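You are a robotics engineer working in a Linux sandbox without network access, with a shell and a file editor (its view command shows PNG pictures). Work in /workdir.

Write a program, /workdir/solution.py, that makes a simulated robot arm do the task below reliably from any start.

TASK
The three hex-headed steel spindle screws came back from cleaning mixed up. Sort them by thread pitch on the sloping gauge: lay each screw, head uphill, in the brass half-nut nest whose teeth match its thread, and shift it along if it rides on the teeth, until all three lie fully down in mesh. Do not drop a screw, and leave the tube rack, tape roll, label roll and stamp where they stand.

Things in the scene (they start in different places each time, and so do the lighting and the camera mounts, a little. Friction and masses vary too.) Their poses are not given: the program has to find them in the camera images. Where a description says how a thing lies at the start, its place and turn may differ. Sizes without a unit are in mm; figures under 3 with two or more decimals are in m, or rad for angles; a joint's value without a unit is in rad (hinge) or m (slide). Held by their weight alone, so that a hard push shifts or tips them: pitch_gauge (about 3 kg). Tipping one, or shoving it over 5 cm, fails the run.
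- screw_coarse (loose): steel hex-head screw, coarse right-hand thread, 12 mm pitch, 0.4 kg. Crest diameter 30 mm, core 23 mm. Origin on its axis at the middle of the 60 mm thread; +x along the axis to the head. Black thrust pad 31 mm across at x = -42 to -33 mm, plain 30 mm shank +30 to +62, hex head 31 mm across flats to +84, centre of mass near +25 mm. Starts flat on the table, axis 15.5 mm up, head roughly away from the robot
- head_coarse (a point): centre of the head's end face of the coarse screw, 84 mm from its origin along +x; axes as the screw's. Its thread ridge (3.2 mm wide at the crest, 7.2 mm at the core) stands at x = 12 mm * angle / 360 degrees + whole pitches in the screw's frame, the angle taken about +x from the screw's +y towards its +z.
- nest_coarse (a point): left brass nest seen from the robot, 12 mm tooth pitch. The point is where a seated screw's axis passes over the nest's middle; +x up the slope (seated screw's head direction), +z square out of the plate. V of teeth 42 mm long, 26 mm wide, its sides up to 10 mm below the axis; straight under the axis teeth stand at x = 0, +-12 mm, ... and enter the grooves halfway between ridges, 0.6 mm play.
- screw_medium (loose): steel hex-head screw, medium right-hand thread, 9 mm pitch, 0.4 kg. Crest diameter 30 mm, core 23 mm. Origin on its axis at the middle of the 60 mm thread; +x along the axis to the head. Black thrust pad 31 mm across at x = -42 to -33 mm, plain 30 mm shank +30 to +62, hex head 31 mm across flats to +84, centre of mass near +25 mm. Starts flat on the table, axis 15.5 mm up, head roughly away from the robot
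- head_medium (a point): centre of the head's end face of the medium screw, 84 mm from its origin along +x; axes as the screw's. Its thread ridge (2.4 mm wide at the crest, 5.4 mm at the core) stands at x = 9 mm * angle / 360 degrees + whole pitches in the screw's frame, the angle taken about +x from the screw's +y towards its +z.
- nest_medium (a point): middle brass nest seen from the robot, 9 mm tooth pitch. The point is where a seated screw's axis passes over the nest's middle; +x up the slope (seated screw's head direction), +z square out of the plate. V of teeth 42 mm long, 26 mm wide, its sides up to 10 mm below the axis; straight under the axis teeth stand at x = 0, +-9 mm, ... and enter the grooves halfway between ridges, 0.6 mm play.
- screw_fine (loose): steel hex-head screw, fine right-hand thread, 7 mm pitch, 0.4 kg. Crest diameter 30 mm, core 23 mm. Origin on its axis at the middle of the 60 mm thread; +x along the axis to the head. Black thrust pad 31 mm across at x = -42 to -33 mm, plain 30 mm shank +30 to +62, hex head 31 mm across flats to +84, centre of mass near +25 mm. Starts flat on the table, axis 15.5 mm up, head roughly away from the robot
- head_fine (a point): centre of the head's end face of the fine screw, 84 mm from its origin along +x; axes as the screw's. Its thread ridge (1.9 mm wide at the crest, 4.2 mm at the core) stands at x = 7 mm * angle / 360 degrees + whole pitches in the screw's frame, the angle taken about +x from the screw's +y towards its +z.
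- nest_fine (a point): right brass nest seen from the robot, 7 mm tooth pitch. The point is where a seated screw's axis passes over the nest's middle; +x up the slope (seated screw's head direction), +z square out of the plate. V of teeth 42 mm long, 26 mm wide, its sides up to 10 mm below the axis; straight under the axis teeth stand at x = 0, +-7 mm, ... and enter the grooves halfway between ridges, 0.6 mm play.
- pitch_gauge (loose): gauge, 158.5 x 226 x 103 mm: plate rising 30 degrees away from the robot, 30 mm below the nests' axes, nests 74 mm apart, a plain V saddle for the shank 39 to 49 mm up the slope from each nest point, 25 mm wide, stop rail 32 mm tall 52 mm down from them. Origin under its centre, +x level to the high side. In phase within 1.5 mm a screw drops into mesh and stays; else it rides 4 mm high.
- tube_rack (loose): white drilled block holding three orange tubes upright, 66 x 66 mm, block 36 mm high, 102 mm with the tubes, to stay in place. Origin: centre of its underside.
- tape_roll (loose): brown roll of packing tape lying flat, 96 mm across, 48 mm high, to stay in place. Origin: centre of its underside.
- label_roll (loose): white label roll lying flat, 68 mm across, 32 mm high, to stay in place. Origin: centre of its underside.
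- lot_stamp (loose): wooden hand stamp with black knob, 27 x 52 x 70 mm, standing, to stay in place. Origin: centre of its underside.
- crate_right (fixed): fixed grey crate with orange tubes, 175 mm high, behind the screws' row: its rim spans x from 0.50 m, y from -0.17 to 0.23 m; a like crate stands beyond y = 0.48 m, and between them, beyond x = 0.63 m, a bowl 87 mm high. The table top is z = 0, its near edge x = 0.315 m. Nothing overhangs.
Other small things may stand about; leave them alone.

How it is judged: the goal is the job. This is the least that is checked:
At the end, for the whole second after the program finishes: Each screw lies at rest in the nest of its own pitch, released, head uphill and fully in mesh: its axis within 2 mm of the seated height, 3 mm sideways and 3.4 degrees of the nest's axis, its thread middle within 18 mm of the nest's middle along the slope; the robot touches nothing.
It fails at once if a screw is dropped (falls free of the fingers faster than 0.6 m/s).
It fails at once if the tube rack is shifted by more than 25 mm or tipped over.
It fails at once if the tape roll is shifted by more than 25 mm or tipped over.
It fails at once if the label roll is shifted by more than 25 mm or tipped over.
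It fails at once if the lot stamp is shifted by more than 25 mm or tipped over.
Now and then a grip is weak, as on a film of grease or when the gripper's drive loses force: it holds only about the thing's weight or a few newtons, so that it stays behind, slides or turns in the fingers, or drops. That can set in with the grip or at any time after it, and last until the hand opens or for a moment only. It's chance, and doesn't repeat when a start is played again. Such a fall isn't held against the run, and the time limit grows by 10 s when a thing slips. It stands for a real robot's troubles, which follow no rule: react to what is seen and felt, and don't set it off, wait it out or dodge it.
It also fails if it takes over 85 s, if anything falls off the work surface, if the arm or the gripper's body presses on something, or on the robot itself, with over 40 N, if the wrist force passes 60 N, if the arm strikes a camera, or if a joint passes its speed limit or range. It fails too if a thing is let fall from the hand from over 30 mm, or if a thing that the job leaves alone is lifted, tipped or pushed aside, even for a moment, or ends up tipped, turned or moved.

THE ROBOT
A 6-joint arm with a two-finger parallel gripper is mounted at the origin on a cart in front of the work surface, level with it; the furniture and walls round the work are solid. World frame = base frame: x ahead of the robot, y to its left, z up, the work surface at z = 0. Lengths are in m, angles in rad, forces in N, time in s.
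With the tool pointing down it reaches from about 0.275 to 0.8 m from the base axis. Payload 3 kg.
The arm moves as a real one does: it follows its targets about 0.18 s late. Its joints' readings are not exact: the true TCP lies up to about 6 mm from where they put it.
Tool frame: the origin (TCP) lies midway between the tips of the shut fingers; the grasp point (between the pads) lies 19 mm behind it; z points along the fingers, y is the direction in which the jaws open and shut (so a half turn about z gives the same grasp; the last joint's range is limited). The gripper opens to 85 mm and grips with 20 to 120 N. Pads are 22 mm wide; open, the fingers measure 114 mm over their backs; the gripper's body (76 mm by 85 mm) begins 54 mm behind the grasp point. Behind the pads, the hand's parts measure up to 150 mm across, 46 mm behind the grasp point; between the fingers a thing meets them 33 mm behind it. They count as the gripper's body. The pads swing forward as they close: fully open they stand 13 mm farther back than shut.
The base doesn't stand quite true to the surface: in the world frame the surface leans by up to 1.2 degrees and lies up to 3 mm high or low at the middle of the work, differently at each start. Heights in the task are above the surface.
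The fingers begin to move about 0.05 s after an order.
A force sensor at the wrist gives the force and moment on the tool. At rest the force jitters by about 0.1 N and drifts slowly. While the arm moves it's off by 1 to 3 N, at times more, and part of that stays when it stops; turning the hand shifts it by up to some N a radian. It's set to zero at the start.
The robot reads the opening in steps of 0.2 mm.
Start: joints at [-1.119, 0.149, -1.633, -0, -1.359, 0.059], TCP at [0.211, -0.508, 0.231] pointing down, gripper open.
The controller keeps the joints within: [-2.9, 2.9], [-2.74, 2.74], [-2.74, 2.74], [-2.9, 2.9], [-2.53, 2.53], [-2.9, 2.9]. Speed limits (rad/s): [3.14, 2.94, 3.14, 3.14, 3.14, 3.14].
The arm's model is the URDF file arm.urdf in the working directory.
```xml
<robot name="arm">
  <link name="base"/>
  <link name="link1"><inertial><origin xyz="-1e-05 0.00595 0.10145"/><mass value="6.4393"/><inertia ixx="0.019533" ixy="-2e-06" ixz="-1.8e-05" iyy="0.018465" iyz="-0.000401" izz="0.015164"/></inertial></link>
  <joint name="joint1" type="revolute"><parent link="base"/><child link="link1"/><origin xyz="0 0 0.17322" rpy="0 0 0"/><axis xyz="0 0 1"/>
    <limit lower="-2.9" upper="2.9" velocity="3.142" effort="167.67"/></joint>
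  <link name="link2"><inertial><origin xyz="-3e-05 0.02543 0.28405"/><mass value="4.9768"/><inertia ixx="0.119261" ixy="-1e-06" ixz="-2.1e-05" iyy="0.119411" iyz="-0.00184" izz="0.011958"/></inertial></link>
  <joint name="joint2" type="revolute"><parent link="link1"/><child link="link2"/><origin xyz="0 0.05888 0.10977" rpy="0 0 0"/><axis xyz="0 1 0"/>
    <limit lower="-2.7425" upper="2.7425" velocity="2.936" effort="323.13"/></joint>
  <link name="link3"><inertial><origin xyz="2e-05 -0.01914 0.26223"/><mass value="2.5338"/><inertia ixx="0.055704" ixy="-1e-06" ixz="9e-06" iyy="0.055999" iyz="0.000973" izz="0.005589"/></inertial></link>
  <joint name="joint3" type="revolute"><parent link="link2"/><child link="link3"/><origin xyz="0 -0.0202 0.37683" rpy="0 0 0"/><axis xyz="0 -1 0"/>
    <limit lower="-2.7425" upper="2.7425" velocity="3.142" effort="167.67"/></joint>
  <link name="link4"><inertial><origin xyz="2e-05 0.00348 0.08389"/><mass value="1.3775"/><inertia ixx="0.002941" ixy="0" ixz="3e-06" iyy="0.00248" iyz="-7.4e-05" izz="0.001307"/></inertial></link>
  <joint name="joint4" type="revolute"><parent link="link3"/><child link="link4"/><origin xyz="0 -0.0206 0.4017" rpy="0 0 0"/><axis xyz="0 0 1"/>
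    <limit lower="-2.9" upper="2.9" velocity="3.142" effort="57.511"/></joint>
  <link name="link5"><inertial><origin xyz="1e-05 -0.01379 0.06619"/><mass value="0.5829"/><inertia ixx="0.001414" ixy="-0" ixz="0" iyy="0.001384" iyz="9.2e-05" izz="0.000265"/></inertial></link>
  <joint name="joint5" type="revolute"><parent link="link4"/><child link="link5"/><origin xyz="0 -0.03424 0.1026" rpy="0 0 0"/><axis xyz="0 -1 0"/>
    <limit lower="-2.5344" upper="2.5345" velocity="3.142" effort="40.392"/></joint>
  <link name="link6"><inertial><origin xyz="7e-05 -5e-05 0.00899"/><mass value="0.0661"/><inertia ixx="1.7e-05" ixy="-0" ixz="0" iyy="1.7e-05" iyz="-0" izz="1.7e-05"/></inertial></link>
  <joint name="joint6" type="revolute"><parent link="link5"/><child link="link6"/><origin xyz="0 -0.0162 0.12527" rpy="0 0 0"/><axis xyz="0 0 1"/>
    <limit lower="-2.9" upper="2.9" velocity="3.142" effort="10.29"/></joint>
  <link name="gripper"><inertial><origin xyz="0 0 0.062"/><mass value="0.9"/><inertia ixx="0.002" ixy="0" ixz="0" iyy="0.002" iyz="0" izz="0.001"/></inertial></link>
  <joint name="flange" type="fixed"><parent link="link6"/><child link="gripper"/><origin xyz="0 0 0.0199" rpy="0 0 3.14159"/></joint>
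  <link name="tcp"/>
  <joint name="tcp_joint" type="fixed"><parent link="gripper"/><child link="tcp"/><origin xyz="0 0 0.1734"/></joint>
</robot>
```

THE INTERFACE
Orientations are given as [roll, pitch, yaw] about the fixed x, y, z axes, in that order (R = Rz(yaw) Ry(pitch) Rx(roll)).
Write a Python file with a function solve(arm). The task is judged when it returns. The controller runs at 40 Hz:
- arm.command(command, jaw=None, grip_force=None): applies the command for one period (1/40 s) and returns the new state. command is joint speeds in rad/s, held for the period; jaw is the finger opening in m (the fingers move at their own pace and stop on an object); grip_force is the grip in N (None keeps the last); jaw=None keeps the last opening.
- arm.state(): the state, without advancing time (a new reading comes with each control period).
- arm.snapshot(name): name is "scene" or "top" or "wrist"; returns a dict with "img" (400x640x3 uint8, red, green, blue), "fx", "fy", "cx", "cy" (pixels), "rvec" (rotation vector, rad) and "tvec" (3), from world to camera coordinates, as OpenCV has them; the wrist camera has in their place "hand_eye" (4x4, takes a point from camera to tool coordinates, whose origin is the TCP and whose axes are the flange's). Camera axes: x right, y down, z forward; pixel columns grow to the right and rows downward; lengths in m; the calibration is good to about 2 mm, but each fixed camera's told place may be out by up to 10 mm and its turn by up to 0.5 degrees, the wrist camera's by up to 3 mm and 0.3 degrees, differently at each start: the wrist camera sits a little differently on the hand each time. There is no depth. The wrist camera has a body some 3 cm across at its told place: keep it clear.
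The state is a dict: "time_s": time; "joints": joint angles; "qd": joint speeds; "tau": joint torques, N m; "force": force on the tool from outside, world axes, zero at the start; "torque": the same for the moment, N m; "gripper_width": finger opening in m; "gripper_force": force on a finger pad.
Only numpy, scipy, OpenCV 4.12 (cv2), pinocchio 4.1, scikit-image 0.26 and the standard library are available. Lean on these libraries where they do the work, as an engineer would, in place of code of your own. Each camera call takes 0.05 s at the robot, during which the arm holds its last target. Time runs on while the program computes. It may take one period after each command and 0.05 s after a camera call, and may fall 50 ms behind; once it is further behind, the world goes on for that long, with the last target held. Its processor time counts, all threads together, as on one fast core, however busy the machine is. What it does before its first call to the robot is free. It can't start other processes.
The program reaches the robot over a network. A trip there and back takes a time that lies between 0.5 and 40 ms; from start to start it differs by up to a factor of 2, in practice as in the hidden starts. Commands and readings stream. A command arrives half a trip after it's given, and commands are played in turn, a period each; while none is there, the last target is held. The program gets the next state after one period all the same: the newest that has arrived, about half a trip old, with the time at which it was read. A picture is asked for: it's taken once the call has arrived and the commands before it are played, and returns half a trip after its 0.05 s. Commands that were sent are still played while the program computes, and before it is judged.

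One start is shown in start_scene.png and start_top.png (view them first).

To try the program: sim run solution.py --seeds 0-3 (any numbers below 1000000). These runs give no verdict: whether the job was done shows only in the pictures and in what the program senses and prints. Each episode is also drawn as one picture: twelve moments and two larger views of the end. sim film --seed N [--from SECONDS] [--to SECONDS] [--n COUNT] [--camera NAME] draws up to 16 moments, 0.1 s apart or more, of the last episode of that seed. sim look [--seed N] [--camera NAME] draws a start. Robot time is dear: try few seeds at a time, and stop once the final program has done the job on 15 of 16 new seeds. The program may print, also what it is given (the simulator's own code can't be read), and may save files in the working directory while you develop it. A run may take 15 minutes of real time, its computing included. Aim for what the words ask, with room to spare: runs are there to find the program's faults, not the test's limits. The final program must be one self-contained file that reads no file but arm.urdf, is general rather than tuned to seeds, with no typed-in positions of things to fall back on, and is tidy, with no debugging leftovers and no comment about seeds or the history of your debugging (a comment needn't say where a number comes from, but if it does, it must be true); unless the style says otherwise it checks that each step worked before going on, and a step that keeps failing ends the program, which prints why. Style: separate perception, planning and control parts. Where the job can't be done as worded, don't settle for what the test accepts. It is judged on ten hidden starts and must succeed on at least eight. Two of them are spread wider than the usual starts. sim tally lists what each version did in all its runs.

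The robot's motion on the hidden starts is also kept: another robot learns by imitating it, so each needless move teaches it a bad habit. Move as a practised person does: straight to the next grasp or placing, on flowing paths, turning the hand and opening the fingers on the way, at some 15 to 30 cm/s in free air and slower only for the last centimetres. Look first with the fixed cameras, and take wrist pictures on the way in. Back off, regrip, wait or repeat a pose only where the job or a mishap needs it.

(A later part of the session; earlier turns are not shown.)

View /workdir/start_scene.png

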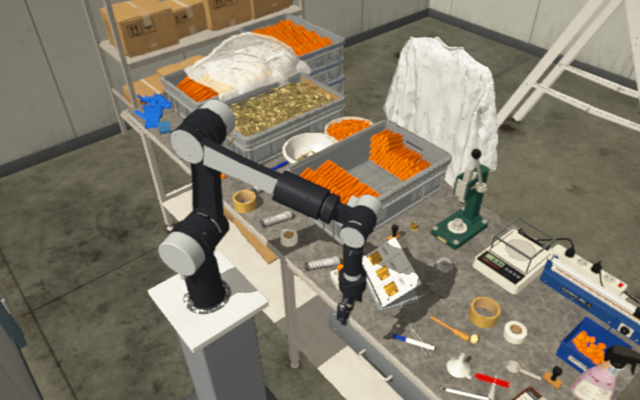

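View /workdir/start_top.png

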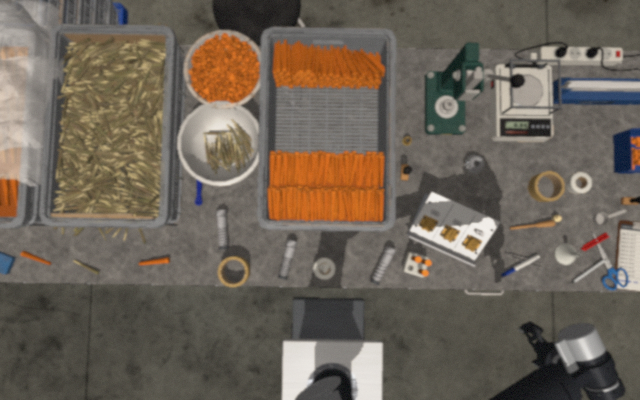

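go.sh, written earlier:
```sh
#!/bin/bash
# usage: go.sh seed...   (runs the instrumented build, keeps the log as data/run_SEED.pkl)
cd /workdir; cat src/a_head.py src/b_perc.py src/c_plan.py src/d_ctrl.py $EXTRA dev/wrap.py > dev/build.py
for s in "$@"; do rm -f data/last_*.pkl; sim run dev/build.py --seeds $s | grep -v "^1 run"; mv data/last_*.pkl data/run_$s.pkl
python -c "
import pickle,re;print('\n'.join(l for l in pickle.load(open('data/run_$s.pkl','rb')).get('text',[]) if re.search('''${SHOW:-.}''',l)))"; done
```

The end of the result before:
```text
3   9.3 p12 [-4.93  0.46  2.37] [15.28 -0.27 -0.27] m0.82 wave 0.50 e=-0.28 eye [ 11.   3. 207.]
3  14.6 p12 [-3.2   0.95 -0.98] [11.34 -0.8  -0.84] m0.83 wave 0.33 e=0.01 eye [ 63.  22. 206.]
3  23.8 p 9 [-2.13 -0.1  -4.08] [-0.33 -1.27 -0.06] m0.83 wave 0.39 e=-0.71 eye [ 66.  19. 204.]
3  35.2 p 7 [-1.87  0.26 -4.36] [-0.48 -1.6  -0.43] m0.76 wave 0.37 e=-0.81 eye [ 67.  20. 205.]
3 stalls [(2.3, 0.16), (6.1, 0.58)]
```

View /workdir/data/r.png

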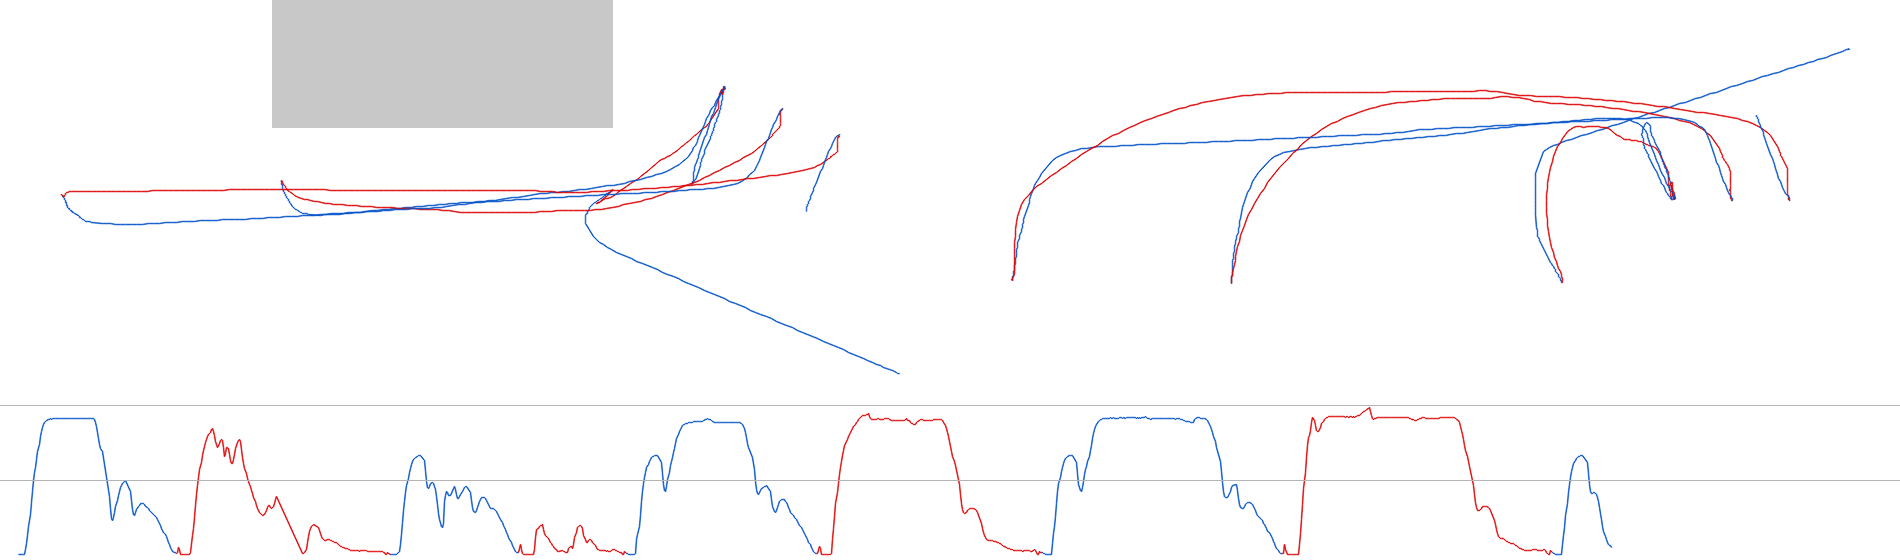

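```bash
cd /workdir; ls -la . src dev data | head -120; wc -l src/*; cat src/a_head.py src/b_perc.py
```

```bash
cd /workdir; cat src/c_plan.py
```

```bash
cd /workdir; cat src/d_ctrl.py
```

```bash
cd /workdir; for f in dev/go.sh dev/wrap.py dev/show.py dev/log.py dev/path.py dev/t11.py dev/t5.py dev/t_plan.py; do echo "### $f"; cat $f; done; sim tally; sim --help
```

```text
.:
total 784
drwxr-xr-x  6 agent agent   4096 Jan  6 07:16 .
drwxr-xr-x 23 root  root    4096 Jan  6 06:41 ..
-rw-r--r--  1 agent agent   3056 Jan  1  1970 arm.urdf
drwxr-xr-x  3 agent agent   4096 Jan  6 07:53 data
drwxr-xr-x  2 agent agent   4096 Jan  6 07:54 dev
drwxr-xr-x  2 agent agent   4096 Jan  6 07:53 pics
drwxr-xr-x  2 agent agent   4096 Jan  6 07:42 src
-rw-r--r--  1 agent agent 375208 Jan  1  1970 start_scene.png
-rw-r--r--  1 agent agent 395771 Jan  1  1970 start_top.png

data:
total 95372
drwxr-xr-x 3 agent agent     4096 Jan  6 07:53 .
drwxr-xr-x 6 agent agent     4096 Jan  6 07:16 ..
-rw-r--r-- 1 agent agent    54406 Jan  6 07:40 layouts.pkl
drwxr-xr-x 2 agent agent     4096 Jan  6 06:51 look
-rw-r--r-- 1 agent agent  3121034 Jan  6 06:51 m0.png
-rw-r--r-- 1 agent agent  3113804 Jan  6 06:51 m1.png
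-rw-r--r-- 1 agent agent  7896618 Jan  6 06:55 p1.pkl
-rw-r--r-- 1 agent agent 15858342 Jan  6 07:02 p2.pkl
-rw-r--r-- 1 agent agent  5009676 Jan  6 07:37 p3.pkl
-rw-r--r-- 1 agent agent   113246 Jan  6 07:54 r.png
-rw-r--r-- 1 agent agent  3104744 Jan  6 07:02 r2.png
-rw-r--r-- 1 agent agent 17099019 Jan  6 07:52 run_3.pkl
-rw-r--r-- 1 agent agent  2305354 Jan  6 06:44 s0.pkl
-rw-r--r-- 1 agent agent  2305354 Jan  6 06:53 s1.pkl
-rw-r--r-- 1 agent agent  2305354 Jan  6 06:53 s12.pkl
-rw-r--r-- 1 agent agent  2305354 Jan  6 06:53 s20.pkl
-rw-r--r-- 1 agent agent  2305354 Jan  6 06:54 s3.pkl
-rw-r--r-- 1 agent agent 30729140 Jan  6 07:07 tops.pkl

dev:
total 200
drwxr-xr-x 2 agent agent  4096 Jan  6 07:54 .
drwxr-xr-x 6 agent agent  4096 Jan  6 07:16 ..
-rw-r--r-- 1 agent agent 69838 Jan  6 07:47 build.py
-rw-r--r-- 1 agent agent  4200 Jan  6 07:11 fit.py
-rwxr-xr-x 1 agent agent   493 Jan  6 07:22 go.sh
-rw-r--r-- 1 agent agent   560 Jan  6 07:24 log.py
-rw-r--r-- 1 agent agent  1071 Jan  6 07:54 path.py
-rw-r--r-- 1 agent agent   847 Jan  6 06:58 pl.py
-rw-r--r-- 1 agent agent   324 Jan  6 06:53 probe0.py
-rw-r--r-- 1 agent agent  2500 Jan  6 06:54 probe1.py
-rw-r--r-- 1 agent agent  3583 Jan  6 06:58 probe2.py
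-rw-r--r-- 1 agent agent  2750 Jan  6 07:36 probe3.py
-rw-r--r-- 1 agent agent   804 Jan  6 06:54 rect.py
-rw-r--r-- 1 agent agent  2011 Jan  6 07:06 reg.py
-rw-r--r-- 1 agent agent  1210 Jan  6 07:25 show.py
-rw-r--r-- 1 agent agent   694 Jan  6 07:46 t10.py
-rw-r--r-- 1 agent agent   934 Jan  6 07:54 t11.py
-rw-r--r-- 1 agent agent   439 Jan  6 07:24 t2.py
-rw-r--r-- 1 agent agent   450 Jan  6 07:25 t3.py
-rw-r--r-- 1 agent agent   526 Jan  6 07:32 t4.py
-rw-r--r-- 1 agent agent   518 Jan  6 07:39 t5.py
-rw-r--r-- 1 agent agent  1005 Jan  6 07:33 t6.py
-rw-r--r-- 1 agent agent  1645 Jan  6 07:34 t7.py
-rw-r--r-- 1 agent agent   624 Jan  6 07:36 t8.py
-rw-r--r-- 1 agent agent   852 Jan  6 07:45 t9.py
-rw-r--r-- 1 agent agent  1088 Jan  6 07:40 t_plan.py
-rw-r--r-- 1 agent agent  1854 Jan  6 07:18 t_screw.py
-rw-r--r-- 1 agent agent  1794 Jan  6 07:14 timing.py
-rw-r--r-- 1 agent agent  3143 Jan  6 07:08 top.py
-rw-r--r-- 1 agent agent  5115 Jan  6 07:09 top2.py
-rw-r--r-- 1 agent agent  2169 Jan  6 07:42 wrap.py

src:
total 80
drwxr-xr-x 2 agent agent  4096 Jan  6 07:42 .
drwxr-xr-x 6 agent agent  4096 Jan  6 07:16 ..
-rw-r--r-- 1 agent agent  3700 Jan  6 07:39 a_head.py
-rw-r--r-- 1 agent agent 22759 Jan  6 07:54 b_perc.py
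-rw-r--r-- 1 agent agent 19007 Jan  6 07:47 c_plan.py
-rw-r--r-- 1 agent agent 22175 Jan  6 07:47 d_ctrl.py
  103 src/a_head.py
  430 src/b_perc.py
  371 src/c_plan.py
  494 src/d_ctrl.py
 1398 total
"""Sort three spindle screws by thread pitch into the half-nut nests of a sloping gauge.

The top camera gives rough places. The wrist camera measures each screw, its pitch and the
phase of its thread on the way in, and then the held screw against the gauge, so that the screw
is lowered in phase with the teeth. The wrist force tells when it is down, and a picture on the
way out checks that it lies in mesh.

Frames: a screw's x runs along its axis to the head, and z stands square on a flat of the head.
The gauge's frame is that of its middle nest. The tool's x points to the camera's side, which
is kept over the screw's head.
"""
import functools
import itertools
from collections import deque
from dataclasses import dataclass

import cv2
import numpy as np
import pinocchio as pin
from scipy.interpolate import CubicHermiteSpline, CubicSpline
from scipy.spatial.transform import Rotation

cv2.setNumThreads(1)

MM = 1e-3
DEG = np.pi / 180

NEST_Y = {12 * MM: 74 * MM, 9 * MM: 0.0, 7 * MM: -74 * MM}   # pitch -> place across the gauge
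GAUGE_SLOPE = 30 * DEG
NEST_HEIGHT = 70 * MM        # of the nest points above the table
AXIS_HEIGHT = 15.5 * MM      # of a screw that lies on the table
TABLE_EDGE = 0.315
# The fixed things: two crates and the bowl between them, as boxes from one corner to the other.
FIXTURES = np.array([((0.498, -0.17, 0), (1.1, 0.23, 0.175)),
                     ((0.498, 0.48, 0), (1.1, 0.88, 0.175)),
                     ((0.63, 0.23, 0), (1.1, 0.48, 0.087))])
RIM_UNDERSIDE = 0.11         # below this height the crates' walls stand back from their rims
WALL_INSET = 14 * MM


class Failure(Exception):
    """A step did not work."""


def frame(rotation=np.eye(3), origin=(0, 0, 0)):
    pose = np.eye(4)
    pose[:3, :3], pose[:3, 3] = rotation, origin
    return pose


def offset(x=0.0, y=0.0, z=0.0, roll=0.0, pitch=0.0, yaw=0.0):
    return frame(pin.rpy.rpyToMatrix(roll, pitch, yaw), (x, y, z))


def inverse(pose):
    return frame(pose[:3, :3].T, -pose[:3, :3].T @ pose[:3, 3])


def apply(pose, points):
    return np.asarray(points) @ pose[:3, :3].T + pose[:3, 3]


def moved(pose, shift):
    return frame(pose[:3, :3], pose[:3, 3] + shift)


def heading(pose):
    return np.arctan2(pose[1, 0], pose[0, 0])


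def wrap(value, period):
    return (value + period / 2) % period - period / 2


def middle(screw):
    """The point halfway between a screw's ends."""
    return apply(screw, (21 * MM, 0, 0))


def overlap(screw, other):
    """Whether two poses are too close to be those of two screws."""
    local = apply(inverse(other), middle(screw))
    return np.hypot(max(abs(local[0] - 21 * MM) - 60 * MM, 0), local[1]) < 27 * MM


def hand_parts(opening):
    """The corners of the hand's convex parts, in the tool frame, for a finger opening."""
    gap = opening / MM / 2
    swing = 57 - np.sqrt(57 ** 2 - (gap - 5) ** 2)
    # Rows: half thickness, distance from the middle, distance behind the TCP.
    finger = ([(11, gap, swing), (11, gap + 7.5, swing), (11, gap, swing + 38),
               (11, gap + 7.5, swing + 38)],
              [(7, gap + 7.5, swing + 8), (7, gap + 14.5, swing + 12), (14, gap + 16, swing + 38),
               (14, gap + 7.5, swing + 45)],
              [(19.5, gap + 1, swing + 42), (14, gap + 32.5, swing + 50), (14, gap / 2 + 51, 80),
               (14, 69, 105), (19.5, 10, 100)])
    parts = [[(x * face, y * side, -back) for x, y, back in part for face in (-1, 1)]
             for part in finger for side in (-1, 1)]
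    parts.append([(x * face, y, -back) for x, back in ((15, 73), (28, 100))
                  for face in (-1, 1) for y in (-30, 30)])
    return [np.array(part) * MM for part in parts]


# ======================================================================================
# Perception
# ======================================================================================

class View:
    """A picture together with the pose of the camera that took it."""

    def __init__(self, shot, tool=None, opening=None):
        picture = np.ascontiguousarray(shot["img"])
        self.rgb = cv2.GaussianBlur(picture.astype(np.float32), (3, 3), 0.6)
        # Steel is bluer than the table top, and by the same amount in light and in shade.
        logs = cv2.LUT(picture, np.log(np.arange(256, dtype=np.float32) + 8))
        self.blueness = cv2.GaussianBlur(cv2.transform(logs, np.array([[-0.8, -0.2, 1]])), (7, 7), 1.2)
        self.focal = np.array([shot["fx"], shot["fy"]])
        self.centre = np.array([shot["cx"], shot["cy"]])
        self.tool, self.opening = tool, opening
        if tool is None:
            rotation = cv2.Rodrigues(np.asarray(shot["rvec"], float))[0]
            self.pose = inverse(frame(rotation, np.ravel(shot["tvec"])))
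        else:
            self.pose = tool @ np.asarray(shot["hand_eye"])
        self.from_world = inverse(self.pose)

    def project(self, points):
        local = apply(self.from_world, points)
        return local[..., :2] / local[..., 2:] * self.focal + self.centre

    @staticmethod
    def sample(image, pixels):
        """The image's values at a two-dimensional array of pixel positions."""
        return cv2.remap(image, pixels.astype(np.float32), None, cv2.INTER_LINEAR,
                         borderMode=cv2.BORDER_REPLICATE)

    def rectify(self, image, plane, xs, ys):
        """The image laid on the xy plane of a frame: rows run along xs, columns along ys."""
        grid = np.c_[plane[:3, 1] * (ys[1] - ys[0]), plane[:3, 0] * (xs[1] - xs[0]),
                     apply(plane, (xs[0], ys[0], 0)) - self.pose[:3, 3]]
        lens = np.diag([*self.focal, 1.0])
        lens[:2, 2] = self.centre
        return cv2.warpPerspective(image, lens @ self.from_world[:3, :3] @ grid, (len(ys), len(xs)),
                                   flags=cv2.INTER_LINEAR | cv2.WARP_INVERSE_MAP,
                                   borderMode=cv2.BORDER_REPLICATE)

    def hidden(self, points, screws=()):
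        """Which points are out of a wrist picture, or behind the hand or one of the screws."""
        box = np.array(list(itertools.product((-44, 86), (-17, 17), (-12, 12)))) * MM
        solids = [apply(self.tool, part) for part in hand_parts(self.opening)]
        mask = np.ones(self.rgb.shape[:2], np.uint8)
        mask[3:-3, 3:-3] = 0
        for solid in solids + [apply(screw, box) for screw in screws]:
            cv2.fillConvexPoly(mask, cv2.convexHull(self.project(solid).astype(np.int32)), 1)
        cells = np.clip(self.project(points), 0, np.array(mask.shape[::-1]) - 1).astype(int)
        return mask[cells[..., 1], cells[..., 0]] > 0


# ---- Rough places -------------------------------------------------------------------

def screw_likeness(grey, blue, step):
    """For each cell of a rectified picture, how well a screw with its origin there and its axis
    down the rows explains it: a bright, bluish bar that ends in a black pad. At most 1."""
    def cells(mm):
        return round(mm * MM / step)

    def mean(image, length, width):
        return cv2.blur(image, (cells(width) // 2 * 2 + 1, cells(length) // 2 * 2 + 1))

    def at(image, x, y=0):
        return np.roll(image, (-cells(x), -cells(y)), (0, 1))

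    side, across, tint = mean(grey, 12, 2), mean(grey, 2, 18), mean(blue, 104, 8)
    ridge = np.tanh((mean(grey, 12, 12) - np.maximum(at(side, 0, 20), at(side, 0, -20))) / 0.25)
    pad = at(across, -39)
    return (0.5 * at(mean(ridge, 104, 0), 26)
            + 0.15 * np.tanh((at(tint, 26) - (at(tint, 26, 24) + at(tint, 26, -24)) / 2) / 0.03)
            + 0.15 * np.tanh((at(across, -26) - pad) / 0.5)
            + 0.1 * np.tanh((at(across, -51) - pad) / 0.2)
            + 0.1 * np.tanh((at(across, 77) - at(across, 92)) / 0.3))


class Survey:
    """What the top camera shows: the gauge, the things that stand about, and screws."""

    STEP = 4 * MM

    def __init__(self, view):
        self.view = view
        self.xs, self.ys = np.arange(0.26, 0.74, self.STEP), np.arange(-0.64, 0.56, self.STEP)
        self.grid = np.stack(np.meshgrid(self.xs, self.ys, indexing="ij"), -1).astype(np.float32)
        self.red, self.green, self.blue = cv2.split(view.rgb + 8)
        warmth = (self.red - self.blue) / (self.red + self.blue)
        self.warmth = warmth - np.median(self._level(warmth, 0)[self.on_open_table(self.grid)])

    def _level(self, image, height):
        return self.view.rectify(image.astype(np.float32), offset(z=height), self.xs, self.ys)

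    def _ring_mean(self, image, inner_mm, outer_mm):
        n = int(outer_mm * MM / self.STEP) + 1
        radius = np.hypot(*np.mgrid[-n:n + 1, -n:n + 1]) * self.STEP / MM
        ring = ((radius >= inner_mm) & (radius <= outer_mm)).astype(np.float32)
        return cv2.filter2D(image, -1, ring / ring.sum())

    @staticmethod
    def on_open_table(points):
        """Whether points lie in the working strip, clear of the fixed things and their rims."""
        x, y = points[..., 0], points[..., 1]
        free = (x > TABLE_EDGE) & (x < 0.66) & (y > -0.5) & (y < 0.56)
        for (x0, y0, _), (x1, y1, _) in FIXTURES:
            free &= ~((x > x0 - 10 * MM) & (x < x1) & (y > y0 - (60 * MM if y0 < 0 else 0)) & (y < y1))
        return free

    @staticmethod
    def off_gauge(points, gauge):
        local = (points[..., :2] - gauge[:2, 3]) @ offset(yaw=heading(gauge))[:2, :2]
        return (np.abs(local[..., 0] - 25 * MM) > 95 * MM) | (np.abs(local[..., 1]) > 130 * MM)

    def gauge(self):
        """The gauge's pose, from three patches of brass in a row."""
        redness = (self.red - self.green) / (self.red + self.green)
        brass = self._level((self.warmth > 0.2) & (redness < 0.22), NEST_HEIGHT - 15 * MM)
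        patch = self._ring_mean(brass, 0, 20) - self._ring_mean(brass, 34, 42)
        peaks = (patch > 0.35) & (patch >= cv2.dilate(patch, np.ones((9, 9), np.uint8)))
        centres = (self._ring_mean(self.grid * brass[..., None], 0, 32)[peaks]
                   / self._ring_mean(brass, 0, 32)[peaks][:, None])
        centres = centres[centres[:, 1] < FIXTURES[0, 0, 1]]

        def misfit(row):
            right, middle, left = row
            return (abs(np.linalg.norm(left - right) - 148 * MM)
                    + np.linalg.norm(left + right - 2 * middle))

        row = min(itertools.combinations(sorted(centres, key=lambda c: c[1]), 3),
                  key=misfit, default=None)
        if row is None or misfit(row) > 25 * MM:
            raise Failure("the top camera does not show the gauge's three nests")
        across = (row[2] - row[0]).astype(float)
        yaw = np.arctan2(-across[0], across[1])
        level = moved(offset(yaw=yaw), (*np.mean(row, 0), NEST_HEIGHT))
        return level @ offset(x=-10 * MM, pitch=-GAUGE_SLOPE)

    def bystanders(self, gauge):
        """Tape roll, tube rack and label roll as upright cylinders: x, y, radius, height."""
        zone = self.on_open_table(self.grid) & self.off_gauge(self.grid, gauge)
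        zone &= (self.grid[..., 0] < 0.58) & (self.grid[..., 1] > -0.45)

        def take(score):
            best = self.grid.reshape(-1, 2)[np.argmax(np.where(zone, score, -np.inf))]
            zone[np.linalg.norm(self.grid - best, axis=-1) < 65 * MM] = False
            return best

        brown = np.clip(self._level(self.warmth, 48 * MM), -0.05, 0.3)
        tape = take(self._ring_mean(brown, 39, 47) - self._ring_mean(brown, 53, 60))
        block = self._level(np.log(self.red), 36 * MM)
        tubes = self._ring_mean(self._level(self.warmth > 0.3, 70 * MM), 0, 36)
        rack = take(np.tanh((self._ring_mean(block, 15, 34) - self._ring_mean(block, 48, 56)) / 0.7)
                    * np.tanh(tubes / 0.1))
        white = self._level(np.log(self.blue), 32 * MM)
        label = take(self._ring_mean(white, 22, 32) - self._ring_mean(white, 38, 46))
        return np.array([(*tape, 48 * MM, 48 * MM), (*label, 34 * MM, 32 * MM),
                         (*rack, 46 * MM, 36 * MM), (*rack, 33 * MM, 102 * MM)])

    def _screw_peaks(self, grey, yaw):
        plane = offset(0.48, 0.03, AXIS_HEIGHT, yaw=yaw)
        reach = np.abs(plane[:2, :2]) @ (0.19, 0.53)
        xs = np.arange(-reach[0] - 55 * MM, reach[0] + 96 * MM, self.STEP)
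        ys = np.arange(-reach[1] - 28 * MM, reach[1] + 28 * MM, self.STEP)
        score = screw_likeness(self.view.rectify(grey, plane, xs, ys),
                               self.view.rectify(self.view.blueness, plane, xs, ys), self.STEP)
        peaks = (score > 0.45) & (score >= cv2.dilate(score, np.ones((7, 7), np.uint8)))
        return [(score[i, j], plane @ offset(xs[i], ys[j])) for i, j in zip(*np.nonzero(peaks))]

    def screws(self, gauge, bystanders, widest_turn):
        """The poses of the screw-like things on the table, the likeliest first."""
        grey = np.log(np.minimum(np.minimum(self.red, self.green), self.blue))
        yaws = np.linspace(-widest_turn, widest_turn, round(2 * widest_turn / (7 * DEG)) + 1)
        peaks = [peak for yaw in yaws for peak in self._screw_peaks(grey, yaw)]
        poses = []
        for _l, pose in sorted(peaks, key=lambda peak: -peak[0]):
            spot = middle(pose)
            if (self.on_open_table(spot) and self.off_gauge(spot, gauge)
                    and np.all(np.hypot(*(bystanders[:, :2] - spot[:2]).T) > bystanders[:, 2])
                    and not any(overlap(pose, other) for other in poses)):
                poses.append(pose)
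                DBG("cand",float(_l),pose[:2,3].round(3),heading(pose)/DEG)
        return poses


# ---- Exact poses from edges ---------------------------------------------------------
# A row of an edge model holds a point, the edge's direction there, the direction out of the
# shape, and how the inside differs from the outside.

BRIGHTER, DARKER, BRASSIER, GREYER, UNLIKE, BLUER, SMOOTH = range(7)
CONTRAST = np.array([[1 / 3] * 3, [-1 / 3] * 3, [1, 0, -1], [-1, 0, 1], [0] * 3, [0] * 3, [0] * 3], np.float32)
BLUE_GAIN = 5                # puts steps in blueness on the scale of steps in brightness


def edge_line(start_mm, end_mm, outward, count, kind):
    start, end = np.multiply(start_mm, MM), np.multiply(end_mm, MM)
    rows = np.empty((count, 10))
    rows[:, :3] = start + ((np.arange(count) + 0.5) / count)[:, None] * (end - start)
    rows[:, 3:] = (*(end - start) / np.linalg.norm(end - start), *outward, kind)
    return rows


def edge_disc(centre_mm, radius_mm, kind):
    angle = np.arange(10) * np.pi / 5
    outward = np.c_[np.cos(angle), np.sin(angle), np.zeros(10)]
    return np.c_[(centre_mm + radius_mm * outward) * MM, np.cross((0, 0, 1), outward), outward,
                 np.full(10, kind)]


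def gauge_edges():
    """The plate's rim, its two scribed lines and four bolts; the nests' flanges and bolts."""
    rows = [edge_line((97.6, -108, -30), (97.6, 108, -30), (1, 0, 0), 54, BRIGHTER)]
    for side in (-1, 1):
        rim = side * 112.15
        rows.append(edge_line((-35, rim, -30), (95, rim, -30), (0, side, 0), 24, BRIGHTER))
        rows += [edge_disc((x, side * 102.8, -27.8), 4.3, DARKER) for x in (-25.7, 64.9)]
        for other in (-1, 1):
            line = side * 37 + other * 0.7
            rows.append(edge_line((-30, line, -30), (90, line, -30), (0, other, 0), 14, DARKER))
    for nest, side in itertools.product(np.array(list(NEST_Y.values())) / MM, (-1, 1)):
        rim = nest + side * 24.4
        rows.append(edge_line((-20, rim, -26.3), (20, rim, -26.3), (0, side, 0), 6, BRASSIER))
        for end in (-1, 1):
            rows.append(edge_disc((end * 13.95, nest + side * 19.55, -23), 3.9, GREYER))
            rows.append(edge_line((end * 21, nest + side * 17, -26.3), (end * 21, rim, -26.3),
                                  (end, 0, 0), 4, BRASSIER))
    return np.vstack(rows)


GAUGE_EDGES = gauge_edges()


def silhouette_angles(eye, radius):
    """The angles about a screw's axis (from y towards z) at which a cylinder's outline lies."""
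    spread = np.arccos(radius / np.hypot(eye[1], eye[2]))
    return np.arctan2(eye[2], eye[1]) + np.array([-spread, spread])


def screw_edges(eye, kind, rough=False):
    """The outline of shank, head and pad as seen from `eye`, a point in the screw's frame.
    The rough model adds the thread as a plain cylinder."""
    def ring(x, radius, angle):
        return np.array([x, radius * np.cos(angle), radius * np.sin(angle)])

    def rim(x, radius, rim_kind):
        arc = facing + np.linspace(-1.1, 1.1, 6)
        return [edge_line(ring(x, radius, a), ring(x, radius, b), (-1, 0, 0), 3, rim_kind)
                for a, b in zip(arc, arc[1:])]

    def head_rim(x, radius, outward, side):
        shown = side * np.cos(corners + np.pi / 6 - facing)
        return [edge_line(ring(x, radius, corner), ring(x, radius, corner + np.pi / 3),
                          (outward, 0, 0), round(8 * share), kind)
                for corner, share in zip(corners, shown) if share > 0.3]

    facing, corners = np.arctan2(eye[2], eye[1]), np.arange(6) * np.pi / 3
    sides = SMOOTH if kind == UNLIKE else kind
    cylinders = [(33, 60, 15, 12), (-41, -34, 15.5, 4)]
    rows = rim(-42, 14.2, sides)
    rows += head_rim(83.6, 17.4, 1, np.sign(84 * MM - eye[0]))
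    if kind == UNLIKE:
        rows += head_rim(63.8, 16.6, -1, 1)
    if rough:
        cylinders.append((-28, 28, 14, 12))
        rows += rim(-31, 13.5, BRIGHTER)
    for start, end, radius, count in cylinders:
        rows += [edge_line(ring(start, radius, angle), ring(end, radius, angle), ring(0, 1, angle),
                           count, sides) for angle in silhouette_angles(eye, radius * MM)]
    for angle in silhouette_angles(eye, 17.9 * MM):
        corner = corners[np.argmax(np.cos(corners - angle))]
        rows.append(edge_line(ring(65, 17.8, corner), ring(81, 17.8, corner), ring(0, 1, angle),
                              7, sides))
    return np.vstack(rows)

def project_edges(view, pose, edges):
    """The pixels of a model's points and their outward normals in the picture."""
    points = apply(pose, edges[:, :3])
    pixels = view.project(points)
    along = view.project(points + 1e-4 * edges[:, 3:6] @ pose[:3, :3].T) - pixels
    outward = view.project(points + 1e-4 * edges[:, 6:9] @ pose[:3, :3].T) - pixels
    normals = along[:, ::-1] * (1, -1) / np.linalg.norm(along, axis=1, keepdims=True)
    return pixels, normals * np.where(np.sum(normals * outward, axis=1) < 0, -1, 1)[:, None]


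def acquire(view, guesses, edges, span):
    """Slide each guess across the line of sight, by up to `span` pixels, to where the picture
    has most of the model's edges. Returns (share of edges found, pose) for each, best first."""
    half, n = cv2.resize(view.rgb, None, fx=0.5, fy=0.5, interpolation=cv2.INTER_AREA), span // 2
    scale = 1 / (cv2.blur(cv2.transform(half, CONTRAST[:1]), (5, 5)) + 15)
    blue = cv2.resize(view.blueness, half.shape[1::-1], interpolation=cv2.INTER_AREA)
    slopes = {id(image): [cv2.Sobel(image, -1, dx, 1 - dx, ksize=1) for dx in (1, 0)]
              for image in (half, blue)}

    @functools.cache
    def support(kind, sector):
        angle = sector * np.pi / 6
        across, down = slopes[id(blue if kind == BLUER else half)]
        change = cv2.addWeighted(across, -np.cos(angle), down, -np.sin(angle), 0)
        if kind == BLUER:
            strength = BLUE_GAIN * change
        elif kind in (UNLIKE, SMOOTH):
            strength = scale * cv2.sqrt(cv2.transform(change * change, CONTRAST[:1]))
        else:
            strength = scale * cv2.transform(change, CONTRAST[kind:kind + 1])
        return np.pad(cv2.blur(np.clip(strength / 0.25, 0, 1), (2, 2), anchor=(0, 0)), n)

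    results, last = [], np.array(half.shape[1::-1]) - 1
    for guess in guesses:
        pixels, normals = project_edges(view, guess, edges)
        cells = np.clip((pixels - 0.5) // 2, 0, last).astype(int)
        sectors = np.rint(np.arctan2(normals[:, 1], normals[:, 0]) / (np.pi / 6)).astype(int)
        sectors %= np.where(np.isin(edges[:, 9], (UNLIKE, SMOOTH)), 6, 12)
        votes = np.zeros((2 * n + 1, 2 * n + 1), np.float32)
        for (u, v), kind, sector in zip(cells.tolist(), edges[:, 9].astype(int).tolist(),
                                        sectors.tolist()):
            votes += support(kind, sector)[v:v + 2 * n + 1, u:u + 2 * n + 1]
        _, most, _, best = cv2.minMaxLoc(votes)
        depth = apply(view.from_world @ guess, edges[:, :3].mean(0))[2]
        shift = view.pose[:3, :2] @ (2 * (np.array(best) - n) / view.focal * depth)
        results.append((most / len(edges), moved(guess, shift)))
    return sorted(results, key=lambda result: -result[0])


def fit_edges(view, pose, edges, spread, reaches):
    """Refine a pose until the model's edges lie on the picture's. `spread` is how far the first
    guess may be out, along and about its own axes; `reaches` are the search widths of the
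    rounds, in pixels. Returns the pose and the share of the edge points that were matched."""
    if len(edges) < 20:
        return pose, 0.0
    prior, total = np.diag(np.asarray(spread) ** -2.0), np.zeros(6)
    rows, kinds = np.arange(len(edges)), edges[:, 9].astype(int)
    for reach in reaches:
        pixels, normals = project_edges(view, pose, edges)
        offsets = np.arange(-reach - 1, reach + 1.1, 0.5)
        across = pixels[:, None] + offsets[:, None] * normals[:, None]
        colours = view.sample(view.rgb, across)
        change, offsets = colours[:, :-2] - colours[:, 2:], offsets[1:-1]
        strength = np.where(np.isin(kinds, (UNLIKE, SMOOTH))[:, None], np.sqrt(change ** 2 @ CONTRAST[0]),
                            np.einsum("nkc,nc->nk", change, CONTRAST[kinds]))
        strength /= colours.reshape(len(edges), -1).mean(1, keepdims=True) + 15
        if SMOOTH in kinds:
            # The first edge from within is the outline; shadows and lines lie beyond it.
            inner = np.maximum.accumulate(np.pad(strength, ((0, 0), (4, 0)))[:, :-4], axis=1)
            strength *= np.where((kinds == SMOOTH)[:, None], 1 / (1 + (inner / 0.1) ** 4), 1)
        if BLUER in kinds:
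            blue = np.mean([view.sample(view.blueness, across + k * normals[:, None, ::-1] * (1, -1))
                            for k in (-2.5, 0, 2.5)], axis=0)
            strength += (kinds == BLUER)[:, None] * BLUE_GAIN * (blue[:, :-2] - blue[:, 2:])
        peak = 1 + np.argmax(strength[:, 1:-1] * np.exp(-0.5 * (offsets[1:-1] / reach) ** 2), 1)
        before, top, after = (strength[rows, peak + k] for k in (-1, 0, 1))
        gap = offsets[peak] + 0.25 * np.clip(
            (before - after) / np.minimum(before - 2 * top + after, -1e-6), -2, 2)
        seen = np.clip(top / 0.04 - 0.8, 0, 1)

        to_camera = view.from_world @ pose
        local = apply(to_camera, edges[:, :3])
        slope = normals * view.focal / local[:, 2:]
        slope = np.c_[slope, -np.sum(slope * local[:, :2], 1) / local[:, 2]] @ to_camera[:3, :3]
        jacobian = np.c_[slope, np.cross(edges[:, :3], slope)]
        step, residual = np.zeros(6), gap
        for scale in (reach / 2, reach / 3, reach / 4):
            weighted = jacobian.T * (seen / (1 + (residual / scale) ** 2))
            step = np.linalg.solve(weighted @ jacobian + prior, weighted @ gap - prior @ total)
            residual = gap - jacobian @ step
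        total += step
        pose = pose @ frame(pin.exp3(step[3:]), step[:3])
    return pose, np.mean((seen > 0.5) & (np.abs(residual) < 1.2))


def unhidden(view, pose, edges, screws=()):
    return edges[~view.hidden(apply(pose, edges[:, :3]), screws)]


def locate_gauge(view, guess, screws, rough=False):
    """The gauge's pose in a wrist picture in which `screws` may cover parts of it."""
    if rough:
        edges = unhidden(view, guess, GAUGE_EDGES[::2], screws)
        if len(edges):
            guess = acquire(view, [guess @ offset(z=z * MM) for z in (-6, 0, 6)], edges, 32)[0][1]
        guess, _ = fit_edges(view, guess, unhidden(view, guess, GAUGE_EDGES[::2], screws),
                             [10 * MM] * 3 + [1.5 * DEG] * 3, (8, 6, 4))
    edges = unhidden(view, guess, GAUGE_EDGES, screws)
    pose, matched = fit_edges(view, guess, edges, [3 * MM] * 3 + [0.4 * DEG] * 3, (6, 3, 2))
    DBG("gauge",view,pose,edges,matched)
    if matched < 0.4:
        raise Failure("the wrist picture does not match the gauge")
    return pose


def locate_screw(view, guesses, kind, spread, span=0, avoid=(), least=0.55):
    """A screw's pose in a wrist picture, or None. With a `span` it is first looked for that
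    many pixels round the guesses, away from the screws to `avoid`."""
    def model(pose, rough=False):
        return unhidden(view, pose, screw_edges(apply(inverse(pose), view.pose[:3, 3]), kind, rough))

    if span:
        edges = model(guesses[len(guesses) // 2], rough=True)
        if len(edges) < 20:
            return None
        free = (pose for _, pose in acquire(view, guesses, edges, span)
                if not any(overlap(pose, other) for other in avoid))
        guesses = list(itertools.islice(free, 3)) or guesses[:1]
    best, most = None, least
    for guess in guesses:
        pose, matched = fit_edges(view, guess, model(guess), spread, (6, 4, 3, 2))
        DBG("screw",view,pose,model(guess),matched)
        if matched > most:
            best, most = pose, matched
        if matched > 0.8:
            break
    return best


def thread_waves(view, screw):
    """Per pitch, the wave of that period in the outline of the screw's thread: a complex number
    whose size is its share of the outline's variation and whose angle is the thread's phase."""
    eye = apply(inverse(screw), view.pose[:3, 3])
    xs, radii = np.arange(-26, 27, 0.5) * MM, np.arange(12.5, 15.1, 0.5)[:, None, None] * MM
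    angles = silhouette_angles(eye, 14 * MM)[:, None]
    points = apply(screw, np.stack(np.broadcast_arrays(xs, radii * np.cos(angles),
                                                       radii * np.sin(angles)), -1))
    band = np.mean([view.sample(view.blueness, pixels) for pixels in view.project(points)], axis=0)
    window = np.sqrt(np.hanning(len(xs))) * ~view.hidden(points[-1])
    outline = np.clip(band - cv2.blur(band, (25, 1)), -0.05, 0.05) * window
    size = np.sqrt(np.mean(outline ** 2)) + 1e-9
    return {pitch: np.mean(outline * np.exp(1j * (2 * np.pi * xs / pitch - angles))) / size
            for pitch in NEST_Y}
```

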